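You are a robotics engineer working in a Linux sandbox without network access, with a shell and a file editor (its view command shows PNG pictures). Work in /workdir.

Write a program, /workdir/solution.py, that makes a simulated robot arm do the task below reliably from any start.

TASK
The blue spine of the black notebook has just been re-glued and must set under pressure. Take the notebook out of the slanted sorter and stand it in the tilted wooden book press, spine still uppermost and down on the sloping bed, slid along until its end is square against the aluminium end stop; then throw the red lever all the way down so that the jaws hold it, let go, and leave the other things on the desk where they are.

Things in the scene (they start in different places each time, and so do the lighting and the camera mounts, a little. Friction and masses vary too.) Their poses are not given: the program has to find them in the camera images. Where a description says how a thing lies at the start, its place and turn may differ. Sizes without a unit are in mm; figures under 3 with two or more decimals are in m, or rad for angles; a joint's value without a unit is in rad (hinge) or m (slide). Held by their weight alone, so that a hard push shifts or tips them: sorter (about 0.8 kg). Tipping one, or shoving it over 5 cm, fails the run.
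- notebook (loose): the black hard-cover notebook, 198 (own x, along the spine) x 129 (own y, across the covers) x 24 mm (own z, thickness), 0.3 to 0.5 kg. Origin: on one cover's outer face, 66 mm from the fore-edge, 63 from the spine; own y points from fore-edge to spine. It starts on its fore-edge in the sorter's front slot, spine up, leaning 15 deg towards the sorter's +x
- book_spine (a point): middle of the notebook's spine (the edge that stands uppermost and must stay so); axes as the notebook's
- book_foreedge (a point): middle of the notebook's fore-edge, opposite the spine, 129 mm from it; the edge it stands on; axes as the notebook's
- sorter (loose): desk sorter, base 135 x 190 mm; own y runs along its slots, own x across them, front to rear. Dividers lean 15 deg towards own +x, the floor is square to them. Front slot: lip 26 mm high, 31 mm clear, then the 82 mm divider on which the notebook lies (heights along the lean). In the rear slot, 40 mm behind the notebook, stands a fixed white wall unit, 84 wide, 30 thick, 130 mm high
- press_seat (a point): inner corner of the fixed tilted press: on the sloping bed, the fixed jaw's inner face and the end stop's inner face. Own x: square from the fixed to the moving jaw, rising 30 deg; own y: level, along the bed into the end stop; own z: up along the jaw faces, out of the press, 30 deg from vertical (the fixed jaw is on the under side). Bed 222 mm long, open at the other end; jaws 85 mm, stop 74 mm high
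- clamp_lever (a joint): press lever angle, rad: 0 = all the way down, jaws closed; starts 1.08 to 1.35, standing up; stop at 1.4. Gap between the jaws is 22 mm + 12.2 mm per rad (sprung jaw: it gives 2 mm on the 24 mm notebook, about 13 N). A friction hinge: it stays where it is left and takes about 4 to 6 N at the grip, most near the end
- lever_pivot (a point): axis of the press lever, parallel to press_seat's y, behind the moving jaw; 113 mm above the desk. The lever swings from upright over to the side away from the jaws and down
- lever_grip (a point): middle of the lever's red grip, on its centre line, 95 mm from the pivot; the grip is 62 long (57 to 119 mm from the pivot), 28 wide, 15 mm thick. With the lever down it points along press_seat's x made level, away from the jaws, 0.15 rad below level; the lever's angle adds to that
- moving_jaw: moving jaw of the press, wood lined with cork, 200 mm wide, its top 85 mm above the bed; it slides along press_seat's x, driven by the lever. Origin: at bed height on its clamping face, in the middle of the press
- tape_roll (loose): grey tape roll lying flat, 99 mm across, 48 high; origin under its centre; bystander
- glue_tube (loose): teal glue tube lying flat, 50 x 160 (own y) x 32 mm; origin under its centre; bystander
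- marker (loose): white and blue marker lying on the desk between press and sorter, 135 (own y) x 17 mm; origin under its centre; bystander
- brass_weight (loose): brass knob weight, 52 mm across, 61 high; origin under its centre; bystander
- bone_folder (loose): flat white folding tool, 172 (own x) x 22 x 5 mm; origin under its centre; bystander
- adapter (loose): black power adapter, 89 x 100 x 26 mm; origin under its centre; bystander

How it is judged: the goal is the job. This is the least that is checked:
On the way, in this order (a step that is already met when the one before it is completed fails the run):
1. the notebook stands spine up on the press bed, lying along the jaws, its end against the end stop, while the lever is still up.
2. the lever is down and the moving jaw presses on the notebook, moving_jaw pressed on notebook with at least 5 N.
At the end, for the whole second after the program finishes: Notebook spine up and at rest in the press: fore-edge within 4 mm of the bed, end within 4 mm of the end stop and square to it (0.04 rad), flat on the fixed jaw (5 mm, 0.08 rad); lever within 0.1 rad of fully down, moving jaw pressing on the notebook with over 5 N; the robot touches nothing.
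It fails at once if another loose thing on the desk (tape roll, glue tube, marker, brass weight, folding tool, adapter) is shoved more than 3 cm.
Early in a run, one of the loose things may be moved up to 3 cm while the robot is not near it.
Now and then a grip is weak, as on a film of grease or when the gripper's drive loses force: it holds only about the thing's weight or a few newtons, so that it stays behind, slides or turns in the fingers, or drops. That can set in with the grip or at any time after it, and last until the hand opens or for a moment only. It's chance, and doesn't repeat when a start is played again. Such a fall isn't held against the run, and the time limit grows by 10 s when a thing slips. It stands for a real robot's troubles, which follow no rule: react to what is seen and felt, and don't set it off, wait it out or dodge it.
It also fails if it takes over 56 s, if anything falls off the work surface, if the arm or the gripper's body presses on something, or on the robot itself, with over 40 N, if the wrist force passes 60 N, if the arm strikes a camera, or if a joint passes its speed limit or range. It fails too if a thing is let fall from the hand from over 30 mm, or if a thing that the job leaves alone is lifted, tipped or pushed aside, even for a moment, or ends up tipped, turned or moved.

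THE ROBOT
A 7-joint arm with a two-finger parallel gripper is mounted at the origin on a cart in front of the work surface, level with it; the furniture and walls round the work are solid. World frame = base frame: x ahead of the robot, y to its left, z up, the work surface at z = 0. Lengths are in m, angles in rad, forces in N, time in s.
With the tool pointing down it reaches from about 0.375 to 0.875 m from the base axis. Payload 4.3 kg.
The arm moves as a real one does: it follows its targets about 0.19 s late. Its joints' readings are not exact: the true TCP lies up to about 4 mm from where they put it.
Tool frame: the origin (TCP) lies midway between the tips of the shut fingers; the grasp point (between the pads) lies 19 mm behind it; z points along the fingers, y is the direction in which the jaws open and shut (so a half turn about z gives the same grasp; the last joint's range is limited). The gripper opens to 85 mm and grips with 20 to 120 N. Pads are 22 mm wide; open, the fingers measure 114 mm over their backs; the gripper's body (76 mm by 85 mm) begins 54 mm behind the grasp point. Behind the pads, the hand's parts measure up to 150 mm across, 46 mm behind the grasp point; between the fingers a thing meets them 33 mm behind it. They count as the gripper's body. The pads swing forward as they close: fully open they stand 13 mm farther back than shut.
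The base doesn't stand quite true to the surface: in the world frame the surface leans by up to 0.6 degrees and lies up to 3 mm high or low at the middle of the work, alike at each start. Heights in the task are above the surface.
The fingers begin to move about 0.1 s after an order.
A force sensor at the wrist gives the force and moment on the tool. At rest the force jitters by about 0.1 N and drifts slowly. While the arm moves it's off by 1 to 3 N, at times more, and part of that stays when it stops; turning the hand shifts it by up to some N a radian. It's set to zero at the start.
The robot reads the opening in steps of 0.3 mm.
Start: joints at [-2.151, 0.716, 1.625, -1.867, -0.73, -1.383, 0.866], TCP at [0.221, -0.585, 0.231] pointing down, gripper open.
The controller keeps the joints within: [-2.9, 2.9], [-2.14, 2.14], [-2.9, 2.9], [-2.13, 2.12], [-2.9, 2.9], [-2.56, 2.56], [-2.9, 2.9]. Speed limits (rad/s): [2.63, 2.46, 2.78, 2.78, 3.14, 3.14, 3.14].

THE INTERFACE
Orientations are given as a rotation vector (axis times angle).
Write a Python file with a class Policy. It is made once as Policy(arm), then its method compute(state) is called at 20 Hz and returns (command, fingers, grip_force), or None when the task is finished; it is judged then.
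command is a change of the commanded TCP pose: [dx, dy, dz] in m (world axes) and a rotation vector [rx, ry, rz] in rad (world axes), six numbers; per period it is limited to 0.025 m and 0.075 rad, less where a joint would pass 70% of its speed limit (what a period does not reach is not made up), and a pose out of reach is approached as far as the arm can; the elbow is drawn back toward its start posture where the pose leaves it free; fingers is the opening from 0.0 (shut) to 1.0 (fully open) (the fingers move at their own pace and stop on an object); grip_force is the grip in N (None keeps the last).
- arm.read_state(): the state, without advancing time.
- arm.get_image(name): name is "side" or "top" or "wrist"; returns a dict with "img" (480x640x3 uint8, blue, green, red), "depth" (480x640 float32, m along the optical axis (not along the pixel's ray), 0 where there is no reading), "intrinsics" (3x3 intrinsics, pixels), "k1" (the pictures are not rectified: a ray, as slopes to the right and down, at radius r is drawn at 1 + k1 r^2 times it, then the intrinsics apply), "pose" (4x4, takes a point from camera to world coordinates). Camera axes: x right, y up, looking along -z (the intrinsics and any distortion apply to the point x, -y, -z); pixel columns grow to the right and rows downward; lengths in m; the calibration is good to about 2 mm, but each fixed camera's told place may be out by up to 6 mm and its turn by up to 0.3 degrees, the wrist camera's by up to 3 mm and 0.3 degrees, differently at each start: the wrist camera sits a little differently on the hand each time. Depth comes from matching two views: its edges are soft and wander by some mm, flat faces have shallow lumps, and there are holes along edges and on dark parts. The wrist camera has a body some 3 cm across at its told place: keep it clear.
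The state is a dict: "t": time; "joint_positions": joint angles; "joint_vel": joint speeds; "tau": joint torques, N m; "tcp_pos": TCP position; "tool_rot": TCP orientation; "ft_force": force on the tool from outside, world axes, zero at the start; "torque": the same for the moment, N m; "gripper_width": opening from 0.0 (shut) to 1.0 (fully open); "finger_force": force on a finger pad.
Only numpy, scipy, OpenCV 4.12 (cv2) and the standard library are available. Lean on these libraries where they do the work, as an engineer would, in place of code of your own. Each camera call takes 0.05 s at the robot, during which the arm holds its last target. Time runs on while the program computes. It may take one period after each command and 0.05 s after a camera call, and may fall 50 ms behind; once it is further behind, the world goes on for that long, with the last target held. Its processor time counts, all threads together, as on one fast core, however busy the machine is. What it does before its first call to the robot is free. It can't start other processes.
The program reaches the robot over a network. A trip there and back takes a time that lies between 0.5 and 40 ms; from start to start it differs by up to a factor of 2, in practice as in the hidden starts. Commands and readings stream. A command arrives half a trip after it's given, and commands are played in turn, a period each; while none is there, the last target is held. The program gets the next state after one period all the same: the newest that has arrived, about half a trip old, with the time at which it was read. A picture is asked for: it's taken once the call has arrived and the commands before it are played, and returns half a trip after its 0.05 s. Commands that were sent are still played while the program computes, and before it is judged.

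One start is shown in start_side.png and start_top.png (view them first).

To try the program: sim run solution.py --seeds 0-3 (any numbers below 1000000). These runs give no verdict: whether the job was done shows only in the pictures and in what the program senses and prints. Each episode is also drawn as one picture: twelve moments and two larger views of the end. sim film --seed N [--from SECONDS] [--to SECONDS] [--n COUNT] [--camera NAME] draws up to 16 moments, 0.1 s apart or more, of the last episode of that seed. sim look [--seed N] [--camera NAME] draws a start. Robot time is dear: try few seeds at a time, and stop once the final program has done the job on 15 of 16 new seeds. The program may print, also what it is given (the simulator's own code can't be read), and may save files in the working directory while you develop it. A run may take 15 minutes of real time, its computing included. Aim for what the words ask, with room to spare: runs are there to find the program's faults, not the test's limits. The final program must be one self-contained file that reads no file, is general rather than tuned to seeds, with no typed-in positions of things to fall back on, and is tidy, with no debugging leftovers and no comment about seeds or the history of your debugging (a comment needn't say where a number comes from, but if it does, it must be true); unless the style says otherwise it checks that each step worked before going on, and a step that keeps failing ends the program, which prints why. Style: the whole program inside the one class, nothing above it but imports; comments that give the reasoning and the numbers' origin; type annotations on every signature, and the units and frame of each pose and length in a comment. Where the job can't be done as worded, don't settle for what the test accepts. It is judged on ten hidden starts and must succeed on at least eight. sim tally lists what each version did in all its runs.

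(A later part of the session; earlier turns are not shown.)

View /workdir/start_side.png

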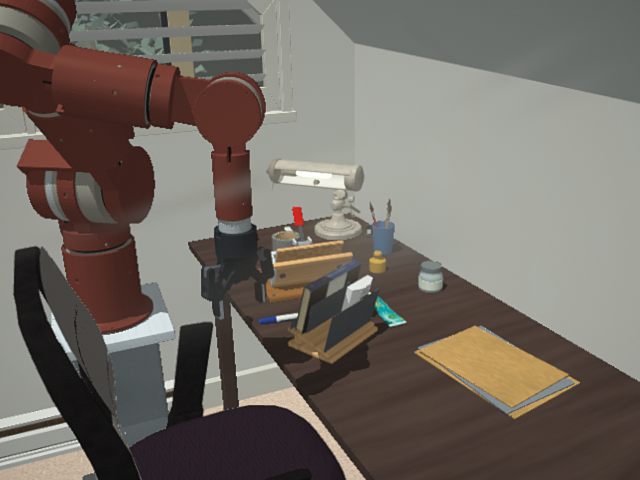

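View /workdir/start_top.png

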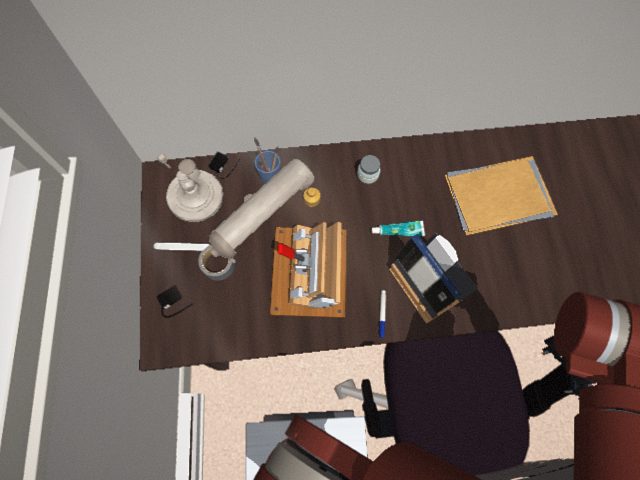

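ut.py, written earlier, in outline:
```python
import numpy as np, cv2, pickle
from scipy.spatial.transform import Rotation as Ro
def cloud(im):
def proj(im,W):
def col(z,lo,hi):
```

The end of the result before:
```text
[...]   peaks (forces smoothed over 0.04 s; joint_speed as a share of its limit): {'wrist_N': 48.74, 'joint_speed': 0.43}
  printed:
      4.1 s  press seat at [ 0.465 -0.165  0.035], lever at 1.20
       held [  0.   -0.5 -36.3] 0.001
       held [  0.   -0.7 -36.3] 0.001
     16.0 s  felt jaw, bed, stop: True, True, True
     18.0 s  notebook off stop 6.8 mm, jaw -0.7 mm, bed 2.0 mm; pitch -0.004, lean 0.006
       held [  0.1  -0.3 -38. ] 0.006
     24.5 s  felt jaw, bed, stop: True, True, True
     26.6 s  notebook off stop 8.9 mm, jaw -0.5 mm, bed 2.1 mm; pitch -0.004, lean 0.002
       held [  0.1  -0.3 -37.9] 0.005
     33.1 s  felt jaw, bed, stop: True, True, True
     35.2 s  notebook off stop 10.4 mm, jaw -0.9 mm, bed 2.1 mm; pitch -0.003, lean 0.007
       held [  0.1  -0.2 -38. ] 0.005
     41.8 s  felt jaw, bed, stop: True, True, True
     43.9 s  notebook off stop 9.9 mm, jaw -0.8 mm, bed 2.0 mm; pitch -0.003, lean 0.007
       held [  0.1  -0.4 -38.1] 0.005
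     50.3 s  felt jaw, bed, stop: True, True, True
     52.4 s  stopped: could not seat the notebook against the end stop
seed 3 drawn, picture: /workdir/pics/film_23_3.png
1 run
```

```bash
cd /workdir; cat > tr.py <<'E'
from ut import *
import sys
n,a,b=int(sys.argv[1]),float(sys.argv[2]),float(sys.argv[3]);stp=int(sys.argv[4]) if len(sys.argv)>4 else 1
log,ims,seat=pickle.load(open(f'd/run{n}.pk','rb'));R=seat[:3,:3];o=seat[:3,3]
np.set_printoptions(precision=1,suppress=True,linewidth=200,floatmode='fixed')
for st,T,f,nm in log[::stp]:
    if a<=st['t']<=b:print('%.2f'%st['t'],(st['tcp_pos']-o)@R*1e3,(T[:3,3]-st['tcp_pos'])@R*1e3,'F',st['ft_force']@R,'M',st['torque']@R*10,'w%.1f ff%.0f'%(st['gripper_width']*85,st['finger_force']),'/'.join(x[1:6] for x in nm[2:]))
E
python3 tr.py 3 7 17 2 | head -55;  python3 tr.py 3 12.4 16.8
```

View /workdir/pics/film_23_3.png

```text
7.03 [-158.0  -39.5  274.7] [-2.1 -0.9 -1.9] F [-0.5  0.9  0.0] M [-0.7  1.6  0.4] w46.7 ff0 grasp/move/follo
7.13 [-158.3  -38.9  274.1] [-3.4 -0.8 -6.7] F [-0.6  0.8 -0.2] M [-0.6  1.6  0.5] w46.7 ff0 grasp/move/follo
7.23 [-158.5  -40.1  272.7] [ -6.3   1.9 -15.8] F [-0.4  0.5 -0.1] M [-0.7  1.4  0.5] w46.7 ff0 grasp/move/follo
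7.33 [-160.1  -42.3  270.8] [ -8.7   6.0 -26.9] F [-0.6  1.3  0.8] M [-0.7  1.8  0.5] w46.7 ff0 grasp/move/follo
7.43 [-161.0  -43.0  263.9] [-11.5   8.5 -32.1] F [-0.5  0.5  0.4] M [-0.7  1.8  0.5] w46.7 ff0 grasp/move/follo
7.53 [-161.6  -41.2  250.1] [-13.3   8.0 -26.2] F [-0.2 -0.5  0.1] M [-0.9  1.3  0.5] w46.7 ff0 grasp/move/follo
7.63 [-165.8  -37.5  235.7] [-10.1   4.7 -14.8] F [ 0.1  0.6 -0.7] M [-0.8  1.4  0.5] w46.7 ff0 grasp/move/follo
7.73 [-170.7  -34.4  225.2] [-5.2  1.6 -4.4] F [-0.8  0.8 -0.3] M [-0.7  1.7  0.5] w46.7 ff0 grasp/wait
7.83 [-173.3  -33.2  220.2] [-2.6  0.4  0.5] F [-0.8  0.8 -0.4] M [-0.7  1.7  0.5] w46.7 ff0 grasp/wait
7.93 [-174.4  -33.4  219.3] [-1.5  0.6  1.5] F [-0.2  0.8  0.2] M [-0.7  1.7  0.5] w46.7 ff0 grasp/wait
8.03 [-175.2  -33.5  219.1] [-0.7  0.7  1.7] F [-0.4  0.7 -0.0] M [-0.8  1.6  0.5] w46.7 ff0 grasp/wait
8.13 [-176.2  -33.1  219.8] [0.3 0.3 0.9] F [-0.6  1.0 -0.1] M [-0.7  1.6  0.5] w43.2 ff0 grasp/wait
8.23 [-177.1  -32.5  221.0] [ 1.2 -0.3 -0.2] F [-0.4  0.9 -0.2] M [-0.8  1.6  0.4] w28.6 ff0 grasp/wait
8.33 [-176.9  -32.4  221.4] [ 1.0 -0.4 -0.6] F [-2.7  0.6 -3.6] M [-2.0  4.0  1.2] w22.5 ff69 grasp/wait
8.43 [-175.9  -32.5  220.8] [-0.0 -0.3 -0.1] F [-2.7  1.2  3.7] M [0.2 8.6 0.6] w22.5 ff69 grasp/wait
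8.53 [-175.2  -32.9  220.4] [-0.6  0.1  0.3] F [-1.6  2.6  8.1] M [ 3.5  8.5 -0.7] w22.5 ff70 grasp/wait
8.63 [-174.8  -33.1  220.1] [-0.7  0.1  1.9] F [-1.0  2.6  9.3] M [ 3.8  8.7 -1.0] w22.5 ff70 lift/move/follo
8.73 [-174.7  -33.1  220.1] [ 1.2 -0.9  8.8] F [-1.5  1.8  9.5] M [ 1.8  9.9 -0.3] w22.5 ff70 lift/move/follo
8.83 [-173.9  -33.0  219.9] [ 4.5 -2.9 21.9] F [-2.8  1.3 -3.8] M [-2.0  4.4  1.2] w22.5 ff69 lift/move/follo
8.93 [-171.6  -34.3  221.7] [ 7.1 -4.0 36.3] F [-2.6  0.0 -5.4] M [-3.0  3.2  1.5] w22.5 ff69 lift/move/follo
9.03 [-169.9  -33.6  231.6] [ 9.9 -6.9 41.5] F [-2.4  0.8 -5.7] M [-1.5  3.8  1.1] w22.5 ff69 lift/move/follo
9.13 [-166.7  -35.9  248.5] [ 9.9 -6.1 34.7] F [-3.2  1.0 -4.6] M [-1.7  4.3  1.2] w22.5 ff69 lift/move/follo
9.23 [-161.8  -40.6  265.8] [ 6.0 -2.0 21.1] F [-0.5  1.7 -4.8] M [ 0.7 -1.5 -0.6] w22.5 ff69 lift/move/follo
9.33 [-157.3  -43.1  278.4] [1.6 0.6 8.7] F [-2.3  1.3 -3.0] M [-1.5  2.7  0.5] w22.5 ff69 lift/wait
9.43 [-155.0  -44.3  284.5] [-0.7  1.8  2.6] F [-2.2  0.9 -3.2] M [-2.1  3.8  1.2] w22.5 ff69 lift/wait
9.53 [-154.2  -44.2  285.3] [-1.5  1.6  1.7] F [-2.4  0.8 -3.5] M [-2.0  3.9  1.2] w22.5 ff69 lift/wait
9.70 [-153.5  -43.7  285.1] [-1.2  1.3  2.7] F [-2.5  1.0 -4.0] M [-2.0  3.8  1.2] w22.5 ff69 carry/move/follo
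9.80 [-153.5  -43.9  285.4] [4.8 2.5 6.4] F [-2.6  0.8 -3.9] M [-1.9  3.9  1.2] w22.5 ff69 carry/move/follo
9.90 [-152.9  -44.0  285.9] [19.3  2.0 10.9] F [-3.0  0.7 -3.8] M [-2.1  4.4  1.3] w22.5 ff69 carry/move/follo
10.00 [-148.9  -43.7  287.8] [42.2 -5.0  8.6] F [-3.7  0.8 -4.6] M [-2.1  4.9  1.4] w22.5 ff69 carry/move/follo
10.10 [-138.1  -43.7  291.9] [ 67.9 -19.8  -6.9] F [-3.6  0.9 -4.2] M [-1.3  5.8  1.3] w22.5 ff69 carry/move/follo
10.20 [-117.6  -47.1  295.3] [ 85.2 -35.7 -32.0] F [-3.6  1.6 -2.9] M [-1.2  6.6  1.3] w22.5 ff69 carry/move/follo
10.30 [-87.4 -56.0 291.7] [ 83.9 -43.6 -53.9] F [-3.9  3.4 -1.2] M [1.2 7.1 0.6] w22.5 ff69 carry/move/follo
10.40 [-51.0 -76.1 277.3] [ 63.0 -33.1 -61.0] F [-1.6  0.5 -3.5] M [-1.5  6.0  0.7] w22.5 ff69 carry/move/follo
10.50 [-18.0 -94.8 255.1] [ 35.1 -17.7 -52.4] F [-0.4  1.0 -3.0] M [-2.1  5.3  0.4] w22.5 ff69 carry/move/follo
10.60 [   3.6 -105.4  232.1] [ 14.2  -7.6 -35.3] F [-1.4 -0.1 -4.6] M [-1.6  6.0  0.2] w22.5 ff69 carry/move/follo
10.70 [  14.3 -109.7  215.2] [  3.6  -3.4 -19.4] F [-1.8  0.1 -5.1] M [-0.4  7.2  0.1] w22.5 ff69 carry/move/follo
10.80 [  18.0 -111.4  204.8] [-0.2 -1.7 -9.0] F [-1.8  0.9 -4.5] M [-0.1  8.1  0.1] w22.5 ff69 carry/wait
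10.90 [  19.7 -112.7  198.6] [-1.9 -0.4 -2.9] F [-3.0  1.0 -4.3] M [0.1 8.9 0.1] w22.5 ff69 carry/move/follo
11.00 [  21.4 -114.2  195.7] [-3.6  1.2 -1.8] F [-2.2  0.2 -4.3] M [-0.1  8.3  0.1] w22.5 ff69 carry/move/follo
11.10 [  21.1 -115.1  195.1] [-3.3  2.1 -6.4] F [-2.4  0.3 -3.9] M [-0.2  8.7  0.0] w22.5 ff69 carry/move/follo
11.20 [  20.5 -115.0  194.1] [ -2.7   2.0 -14.3] F [-2.1  0.5 -3.6] M [0.1 8.6 0.0] w22.5 ff69 carry/move/follo
11.30 [  19.7 -114.7  190.5] [ -1.9   1.7 -22.4] F [-2.9  0.8 -3.7] M [ 0.2  8.7 -0.1] w22.5 ff69 carry/move/follo
11.40 [  19.2 -114.4  183.1] [ -1.3   1.4 -27.7] F [-2.6  0.6 -3.9] M [ 0.1  8.7 -0.0] w22.5 ff69 carry/move/follo
11.50 [  19.1 -114.1  172.5] [ -1.3   1.1 -28.8] F [-2.4  0.8 -4.0] M [0.1 8.6 0.0] w22.5 ff69 carry/move/follo
11.60 [  19.3 -113.8  160.7] [ -1.5   0.8 -26.0] F [-2.5  0.6 -4.0] M [0.2 8.5 0.0] w22.5 ff69 carry/move/follo
11.70 [  19.3 -113.7  149.4] [ -1.4   0.7 -19.8] F [-2.3  0.7 -4.0] M [ 0.0  8.5 -0.0] w22.5 ff69 carry/move/follo
11.80 [  18.9 -113.3  139.1] [ -1.1   0.3 -11.3] F [-2.5  1.1 -4.8] M [0.1 8.7 0.0] w22.5 ff69 carry/move/follo
11.90 [  18.9 -113.1  131.6] [-1.1  0.0 -3.9] F [-2.4  0.4 -4.5] M [0.2 8.7 0.0] w22.5 ff69 seat_/wait
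12.00 [  18.8 -113.0  127.9] [-0.9  0.0 -0.1] F [-2.1  0.3 -4.6] M [-0.0  8.4  0.0] w22.5 ff69 seat_/wait
12.10 [  18.0 -112.8  126.6] [-0.1 -0.2  1.2] F [-2.8  1.0 -3.9] M [0.4 9.0 0.1] w22.5 ff69 seat_/wait
12.28 [  20.2 -115.1  126.3] [-2.5  2.2  0.1] F [-2.2  0.5 -3.7] M [-0.1  8.6  0.1] w22.5 ff69 seat_/move/follo
12.38 [  21.5 -115.9  126.0] [-4.4  3.4 -6.0] F [-2.0  0.6 -3.9] M [-0.2  8.1 -0.0] w22.5 ff69 seat_/move/follo
12.47 [  21.0 -115.3  125.1] [ -4.7   3.5 -14.9] F [-2.4  0.6 -3.5] M [-0.3  8.4  0.1] w22.5 ff69 seat_/move/follo
12.57 [  19.5 -113.9  121.6] [ -3.9   2.6 -20.1] F [-2.5  0.8 -3.6] M [0.6 8.9 0.0] w22.5 ff69 seat_/move/follo
12.43 [  21.5 -115.8  125.7] [ -4.7   3.7 -10.4] F [-2.3  0.4 -3.7] M [-0.3  8.3 -0.0] w22.5 ff69 seat_/move/follo
12.47 [  21.0 -115.3  125.1] [ -4.7   3.5 -14.9] F [-2.4  0.6 -3.5] M [-0.3  8.4  0.1] w22.5 ff69 seat_/move/follo
12.53 [  20.2 -114.3  123.9] [ -4.2   2.8 -18.4] F [-2.5  1.2 -3.2] M [0.6 8.8 0.0] w22.5 ff69 seat_/move/follo
12.57 [  19.5 -113.9  121.6] [ -3.9   2.6 -20.1] F [-2.5  0.8 -3.6] M [0.6 8.9 0.0] w22.5 ff69 seat_/move/follo
12.62 [  19.3 -114.2  118.4] [ -3.9   3.1 -19.3] F [-3.0  0.6 -3.4] M [0.1 9.0 0.0] w22.5 ff69 seat_/move/follo
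12.68 [  19.5 -114.5  114.3] [ -4.2   3.5 -16.4] F [-2.1  0.1 -3.7] M [-0.4  8.6  0.0] w22.5 ff69 seat_/move/follo
12.72 [  19.5 -114.1  109.8] [ -4.1   3.1 -12.1] F [-1.5 -0.1 -4.1] M [-0.4  8.3  0.0] w22.5 ff69 seat_/move/follo
12.78 [  19.0 -113.0  105.3] [-3.7  2.0 -7.6] F [-2.1  0.4 -4.3] M [-0.1  8.3  0.0] w22.5 ff69 seat_/wait
12.82 [  18.1 -111.7  101.5] [-2.8  0.7 -3.8] F [-2.5  0.9 -4.7] M [0.2 8.6 0.1] w22.5 ff69 seat_/wait
12.88 [  17.2 -110.7   98.7] [-1.9 -0.3 -1.0] F [-2.5  1.0 -4.8] M [0.5 8.9 0.1] w22.5 ff69 seat_/wait
12.93 [  16.6 -110.3   97.2] [-1.2 -0.7  0.5] F [-2.8  0.7 -5.0] M [ 0.5  9.0 -0.0] w22.5 ff69 seat_/wait
12.97 [  16.2 -110.5   96.7] [-0.8 -0.5  1.0] F [-2.3  0.3 -4.5] M [-0.0  8.6 -0.0] w22.5 ff69 seat_/wait
13.03 [  15.7 -110.7   96.6] [-0.4 -0.4  1.1] F [-2.4  0.3 -4.2] M [-0.1  8.6  0.0] w22.5 ff69 seat_/wait
13.07 [  15.3 -110.7   96.6] [ 0.0 -0.3  1.1] F [-2.6  0.7 -4.1] M [0.1 8.6 0.0] w22.5 ff69 seat_/wait
13.12 [  15.0 -110.9   96.7] [ 0.3 -0.1  1.0] F [-2.7  0.9 -3.9] M [0.2 8.9 0.0] w22.5 ff69 seat_/wait
13.18 [  15.1 -111.3   96.8] [-0.4  0.3  0.9] F [-2.6  0.6 -4.1] M [0.2 8.9 0.1] w22.5 ff69 seat_/touch
13.22 [  15.5 -112.0   97.0] [-1.4  1.0  0.7] F [-2.6  0.7 -3.8] M [-0.0  8.9 -0.1] w22.5 ff69 seat_/touch
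13.28 [  16.3 -112.6   96.9] [-2.8  1.6  0.7] F [-2.9  0.9 -3.7] M [0.0 8.6 0.0] w22.5 ff69 seat_/touch
13.32 [  17.0 -113.2   96.8] [-4.1  2.1  0.9] F [-2.1  0.7 -3.8] M [ 0.1  8.4 -0.0] w22.5 ff69 seat_/touch
13.38 [  17.5 -113.6   96.5] [-5.2  2.6  1.2] F [-2.2  0.3 -3.8] M [0.1 8.3 0.0] w22.5 ff69 seat_/touch
13.43 [  17.6 -114.0   96.2] [-5.9  2.9  1.5] F [-2.1  0.5 -3.3] M [ 0.2  8.2 -0.0] w22.5 ff69 seat_/touch
13.47 [  17.3 -114.0   95.9] [-6.2  3.0  1.8] F [-1.5 -1.3  0.3] M [-0.6  6.0 -0.8] w22.5 ff69 seat_/touch
13.53 [  16.7 -113.4   95.6] [-6.2  2.4  2.1] F [-1.5 -1.7  1.6] M [-0.4  5.3 -1.0] w22.5 ff70 seat_/touch
13.57 [  15.9 -112.6   95.4] [-6.0  1.6  2.2] F [-1.3 -1.2  1.5] M [-0.0  4.9 -1.1] w22.5 ff70 seat_/touch
13.62 [  15.1 -111.9   95.3] [-5.8  0.8  2.4] F [-1.3 -1.5  2.6] M [-0.0  4.2 -1.2] w22.5 ff70 seat_/touch
13.68 [  14.4 -111.4   95.3] [-1.7  0.4  2.4] F [ 1.0 -2.9  9.6] M [-2.2 -1.5 -1.2] w22.5 ff71 seat_/touch
13.72 [  14.0 -111.3   95.3] [-1.3  0.2  2.4] F [ 4.7 -3.6 17.4] M [ -3.1 -10.5  -1.4] w22.5 ff72 seat_/touch/wait
13.78 [  13.8 -111.2   95.2] [-1.1  0.2  2.4] F [ 6.1 -3.2 19.7] M [ -2.6 -14.5  -1.7] w22.5 ff72 seat_/touch/wait
13.82 [  13.9 -111.2   95.3] [-1.2  0.2  2.4] F [-0.1  0.2  2.7] M [ 3.4  2.2 -1.0] w22.5 ff70 seat_/touch/wait
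13.88 [  13.9 -111.2   95.4] [-1.2  0.2  2.2] F [-2.1  1.3 -2.3] M [ 3.5  7.3 -0.3] w22.5 ff69 seat_/touch/wait
13.93 [  13.9 -111.3   95.7] [-1.2  0.3  2.0] F [-2.3  0.9 -3.4] M [1.6 8.6 0.1] w22.5 ff69 seat_/touch/wait
13.97 [  14.0 -111.5   95.9] [-1.3  0.5  1.8] F [-2.3  0.8 -4.2] M [0.2 8.7 0.1] w22.5 ff69 seat_/touch/wait
14.03 [  14.1 -111.8   96.1] [-1.4  0.8  1.6] F [-2.2  0.9 -4.0] M [0.1 8.6 0.0] w22.5 ff69 seat_/touch/wait
14.07 [  14.3 -112.0   96.4] [-1.6  1.0  0.7] F [-2.1  0.8 -4.1] M [-0.0  8.5 -0.0] w22.5 ff69 seat_/touch
14.12 [  14.4 -112.1   96.6] [-1.7  1.0 -0.1] F [-2.1  0.8 -4.1] M [0.1 8.6 0.0] w22.5 ff69 seat_/touch
14.18 [  14.4 -112.1   96.7] [-1.7  1.0 -0.8] F [-2.2  0.7 -4.0] M [0.2 8.6 0.1] w22.5 ff69 seat_/touch
14.22 [  14.4 -112.2   96.8] [-1.7  1.2 -1.5] F [-2.2  0.6 -3.9] M [0.2 8.6 0.0] w22.5 ff69 seat_/touch
14.28 [  14.2 -112.4   96.7] [-1.5  1.4 -2.0] F [-2.1  0.7 -4.1] M [0.0 8.6 0.0] w22.5 ff69 seat_/touch
14.32 [  14.0 -112.5   96.5] [-1.3  1.5 -2.4] F [-2.3  0.7 -4.1] M [ 0.1  8.7 -0.0] w22.5 ff69 seat_/touch
14.38 [  13.8 -112.6   96.2] [-1.1  1.6 -2.7] F [-2.2  0.5 -4.0] M [ 0.0  8.7 -0.0] w22.5 ff69 seat_/touch
14.43 [  13.6 -112.6   95.8] [-0.9  1.6  1.1] F [-2.3 -0.9 -0.5] M [-0.5  8.1 -0.1] w22.5 ff69 seat_/touch
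14.47 [  13.5 -112.4   95.3] [-0.8  1.4  1.6] F [-2.6 -6.6 17.0] M [-8.2  8.0 -0.2] w22.5 ff72 seat_/touch/wait
14.53 [  13.3 -112.5   95.2] [-0.6  1.4  1.7] F [ 0.7 -0.7 41.1] M [ 4.1 -1.9 -0.4] w22.5 ff75 seat_/touch/wait
14.57 [  13.4 -112.6   95.3] [-0.7  1.6  1.6] F [-1.1  2.6  3.0] M [ 9.5  4.5 -0.4] w22.5 ff70 seat_/touch/wait
14.62 [  13.6 -112.7   95.4] [-0.9  1.7  1.4] F [-2.4  2.2 -0.7] M [7.2 8.4 0.1] w22.5 ff69 seat_/touch/wait
14.68 [  13.7 -112.8   95.6] [-1.0  1.7  1.3] F [-2.7  2.1 -1.3] M [5.9 9.3 0.3] w22.5 ff69 seat_/touch/wait
14.72 [  13.8 -112.8   95.7] [-1.1  1.8  1.2] F [-2.8  1.5 -1.8] M [ 4.0 10.0  0.5] w22.5 ff69 seat_/touch/wait
14.78 [  13.9 -112.6   95.8] [-1.2  1.6  1.0] F [-3.1  0.4 -1.7] M [ 0.9 10.8  0.7] w22.5 ff69 seat_/touch/wait
14.82 [  14.0 -112.5   95.9] [-1.3  2.0  1.0] F [-2.7  0.9 -3.0] M [1.0 9.7 0.3] w22.5 ff69 seat_/touch
14.88 [  14.2 -112.4   96.0] [-1.5  2.6  0.9] F [-2.6  0.9 -3.6] M [0.7 9.1 0.2] w22.5 ff69 seat_/touch
14.93 [  14.4 -112.4   96.0] [-1.7  3.2  0.9] F [-2.7  0.8 -3.5] M [0.3 9.3 0.2] w22.5 ff69 seat_/touch
14.97 [  14.6 -112.3   95.9] [-1.9  3.7  1.0] F [-2.6  0.4 -2.7] M [0.0 9.4 0.3] w22.5 ff69 seat_/touch
15.03 [  14.8 -112.0   95.8] [-2.1  4.0  1.1] F [-2.9 -0.1 -1.7] M [-0.4  9.3  0.3] w22.5 ff69 seat_/touch
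15.07 [  14.8 -111.5   95.7] [-2.1  4.1  1.1] F [-2.5 -0.3 -1.0] M [-0.5  8.1 -0.1] w22.5 ff69 seat_/touch
15.12 [  14.7 -110.8   95.7] [-2.0  4.0  1.2] F [-2.3 -0.6 -0.9] M [-0.5  7.9 -0.2] w22.5 ff69 seat_/touch
15.18 [  14.6 -110.0   95.6] [-1.8  3.8  1.2] F [-2.1 -0.8 -0.6] M [-0.4  8.1 -0.2] w22.5 ff69 seat_/touch
15.22 [  14.5 -109.2   95.6] [-1.8  3.5  1.3] F [-2.2 -0.5 -0.4] M [-0.6  8.2 -0.1] w22.5 ff69 seat_/touch
15.28 [  14.4 -108.4   95.6] [-1.7  3.3  1.3] F [-2.2 -0.5 -0.5] M [-0.6  8.1 -0.1] w22.5 ff69 seat_/touch
15.32 [  14.3 -107.6   95.5] [-1.6  3.1  1.4] F [-2.1 -0.6 -0.5] M [-0.6  8.1 -0.0] w22.5 ff69 seat_/touch
15.38 [  14.2 -106.8   95.5] [-1.5  3.0  1.4] F [-2.1 -1.0 -0.5] M [-0.7  8.2 -0.1] w22.5 ff69 seat_/touch
15.43 [  14.1 -106.0   95.4] [-1.4  2.8  1.5] F [-2.2 -1.0 -0.3] M [-0.8  8.3 -0.1] w22.5 ff69 seat_/touch
15.47 [  14.1 -105.3   95.4] [-1.4  2.7  1.5] F [-2.4 -1.2  0.1] M [-1.2  8.3 -0.1] w22.5 ff69 seat_/touch
15.53 [  14.1 -104.6   95.3] [-1.3  2.6  1.5] F [-2.5 -2.1  1.8] M [-2.4  8.2 -0.1] w22.5 ff70 seat_/touch
15.57 [  14.1 -104.1   95.3] [-1.4 -0.4  1.6] F [-3.0 -3.0  4.5] M [-4.0  9.1  0.1] w22.5 ff70 seat_/touch
15.62 [  14.1 -103.9   95.3] [-1.4 -0.5  1.6] F [-3.1 -3.5  5.3] M [-3.8 10.4  0.4] w22.5 ff70 seat_/touch/wait
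15.68 [  14.2 -103.7   95.3] [-1.5 -0.8  1.6] F [-2.7 -3.7  5.6] M [-3.8  9.4  0.3] w22.5 ff70 seat_/touch/wait
15.72 [  14.2 -103.4   95.3] [-1.5 -1.0  1.5] F [-3.2 -2.6  3.5] M [-2.1 10.3  0.4] w22.5 ff70 seat_/touch/wait
15.78 [  14.3 -103.4   95.4] [-1.6 -1.0  1.5] F [-3.0  0.3 -0.7] M [ 3.2 10.5  0.8] w22.5 ff69 seat_/touch/wait
15.82 [  14.2 -103.4   95.4] [-1.4 -1.0  1.5] F [-2.2  1.0 -1.6] M [ 4.5  7.6 -0.1] w22.5 ff69 seat_/touch/wait
15.88 [  13.9 -103.5   95.4] [-1.2 -0.9  1.5] F [-1.7  0.8 -1.5] M [ 3.8  6.2 -0.7] w22.5 ff69 seat_/touch/wait
15.93 [  13.8 -103.5   95.5] [-1.1 -0.9  1.4] F [-1.6  0.7 -1.5] M [ 3.3  6.0 -0.7] w22.5 ff69 seat_/touch/wait
15.97 [  13.7 -103.6   95.5] [-1.0 -0.8  1.4] F [-2.2  0.8 -2.1] M [ 3.5  7.6 -0.2] w22.5 ff69 let_g/wait
16.02 [  13.7 -103.8   95.6] [-1.0 -0.6  1.3] F [-2.6  1.1 -2.6] M [2.8 8.4 0.0] w22.5 ff69 let_g/wait
16.07 [  13.8 -104.0   95.8] [-1.1 -0.4  1.1] F [-2.6  0.9 -3.4] M [1.8 8.6 0.1] w22.5 ff69 let_g/wait
16.12 [  14.0 -104.2   95.9] [-1.2 -0.2  1.0] F [-0.4  0.5  0.2] M [0.1 3.6 0.0] w26.0 ff0 let_g/wait
16.18 [  14.2 -104.4   96.0] [-1.4 -0.0  0.9] F [-0.3  0.3  0.2] M [-0.0  3.5  0.0] w33.2 ff0 let_g/wait
16.23 [  14.3 -104.6   96.1] [-1.6  0.2  0.8] F [-0.2  0.5  0.2] M [ 0.0  3.4 -0.1] w40.8 ff0 let_g/wait
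16.27 [  14.4 -104.7   96.1] [-1.7  0.3  0.7] F [-0.1  0.5  0.2] M [ 0.0  3.4 -0.0] w46.4 ff0 let_g/wait
16.32 [  14.4 -104.8   96.1] [-1.7  0.4  0.8] F [-0.1  0.6  0.1] M [0.0 3.5 0.0] w46.7 ff0 let_g/wait
16.38 [  14.4 -104.9   95.9] [-1.7  0.5  1.0] F [-0.2  0.6  0.2] M [0.1 3.5 0.1] w46.7 ff0 let_g/wait
16.43 [  14.3 -105.1   95.8] [-1.6  0.7  1.0] F [-0.3  0.7 -0.0] M [-0.0  3.4  0.0] w46.7 ff0 let_g/wait
16.48 [  14.2 -105.1   95.9] [-1.5  0.7  1.4] F [-0.1  0.6  0.2] M [0.1 3.5 0.0] w46.7 ff0 let_g/move/follo
16.52 [  14.1 -105.1   95.9] [-1.3  0.7  3.7] F [-0.3  0.6  0.0] M [ 0.1  3.5 -0.0] w46.7 ff0 let_g/move/follo
16.57 [  14.0 -105.2   96.0] [-1.3  0.8  8.8] F [-0.2  0.6  0.0] M [ 0.1  3.5 -0.0] w46.7 ff0 let_g/move/follo
16.62 [  14.0 -105.3   96.1] [-1.3  0.9 16.5] F [-0.2  0.6 -0.0] M [0.1 3.5 0.0] w46.7 ff0 let_g/move/follo
16.68 [  14.1 -105.2   96.4] [-1.4  0.8 25.8] F [-0.2  0.8 -0.1] M [ 0.0  3.4 -0.1] w46.7 ff0 let_g/move/follo
16.73 [  14.1 -105.1   97.2] [-1.3  0.7 35.3] F [-0.3  0.7 -0.2] M [0.1 3.4 0.0] w46.7 ff0 let_g/move/follo
16.77 [  13.9 -105.0   99.2] [-1.2  0.6 43.0] F [-0.7  0.6 -1.0] M [ 0.1  3.7 -0.1] w46.7 ff0 let_g/move/follo
Exception ignored on flushing sys.stdout:
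BrokenPipeError: [Errno 32] Broken pipe
```

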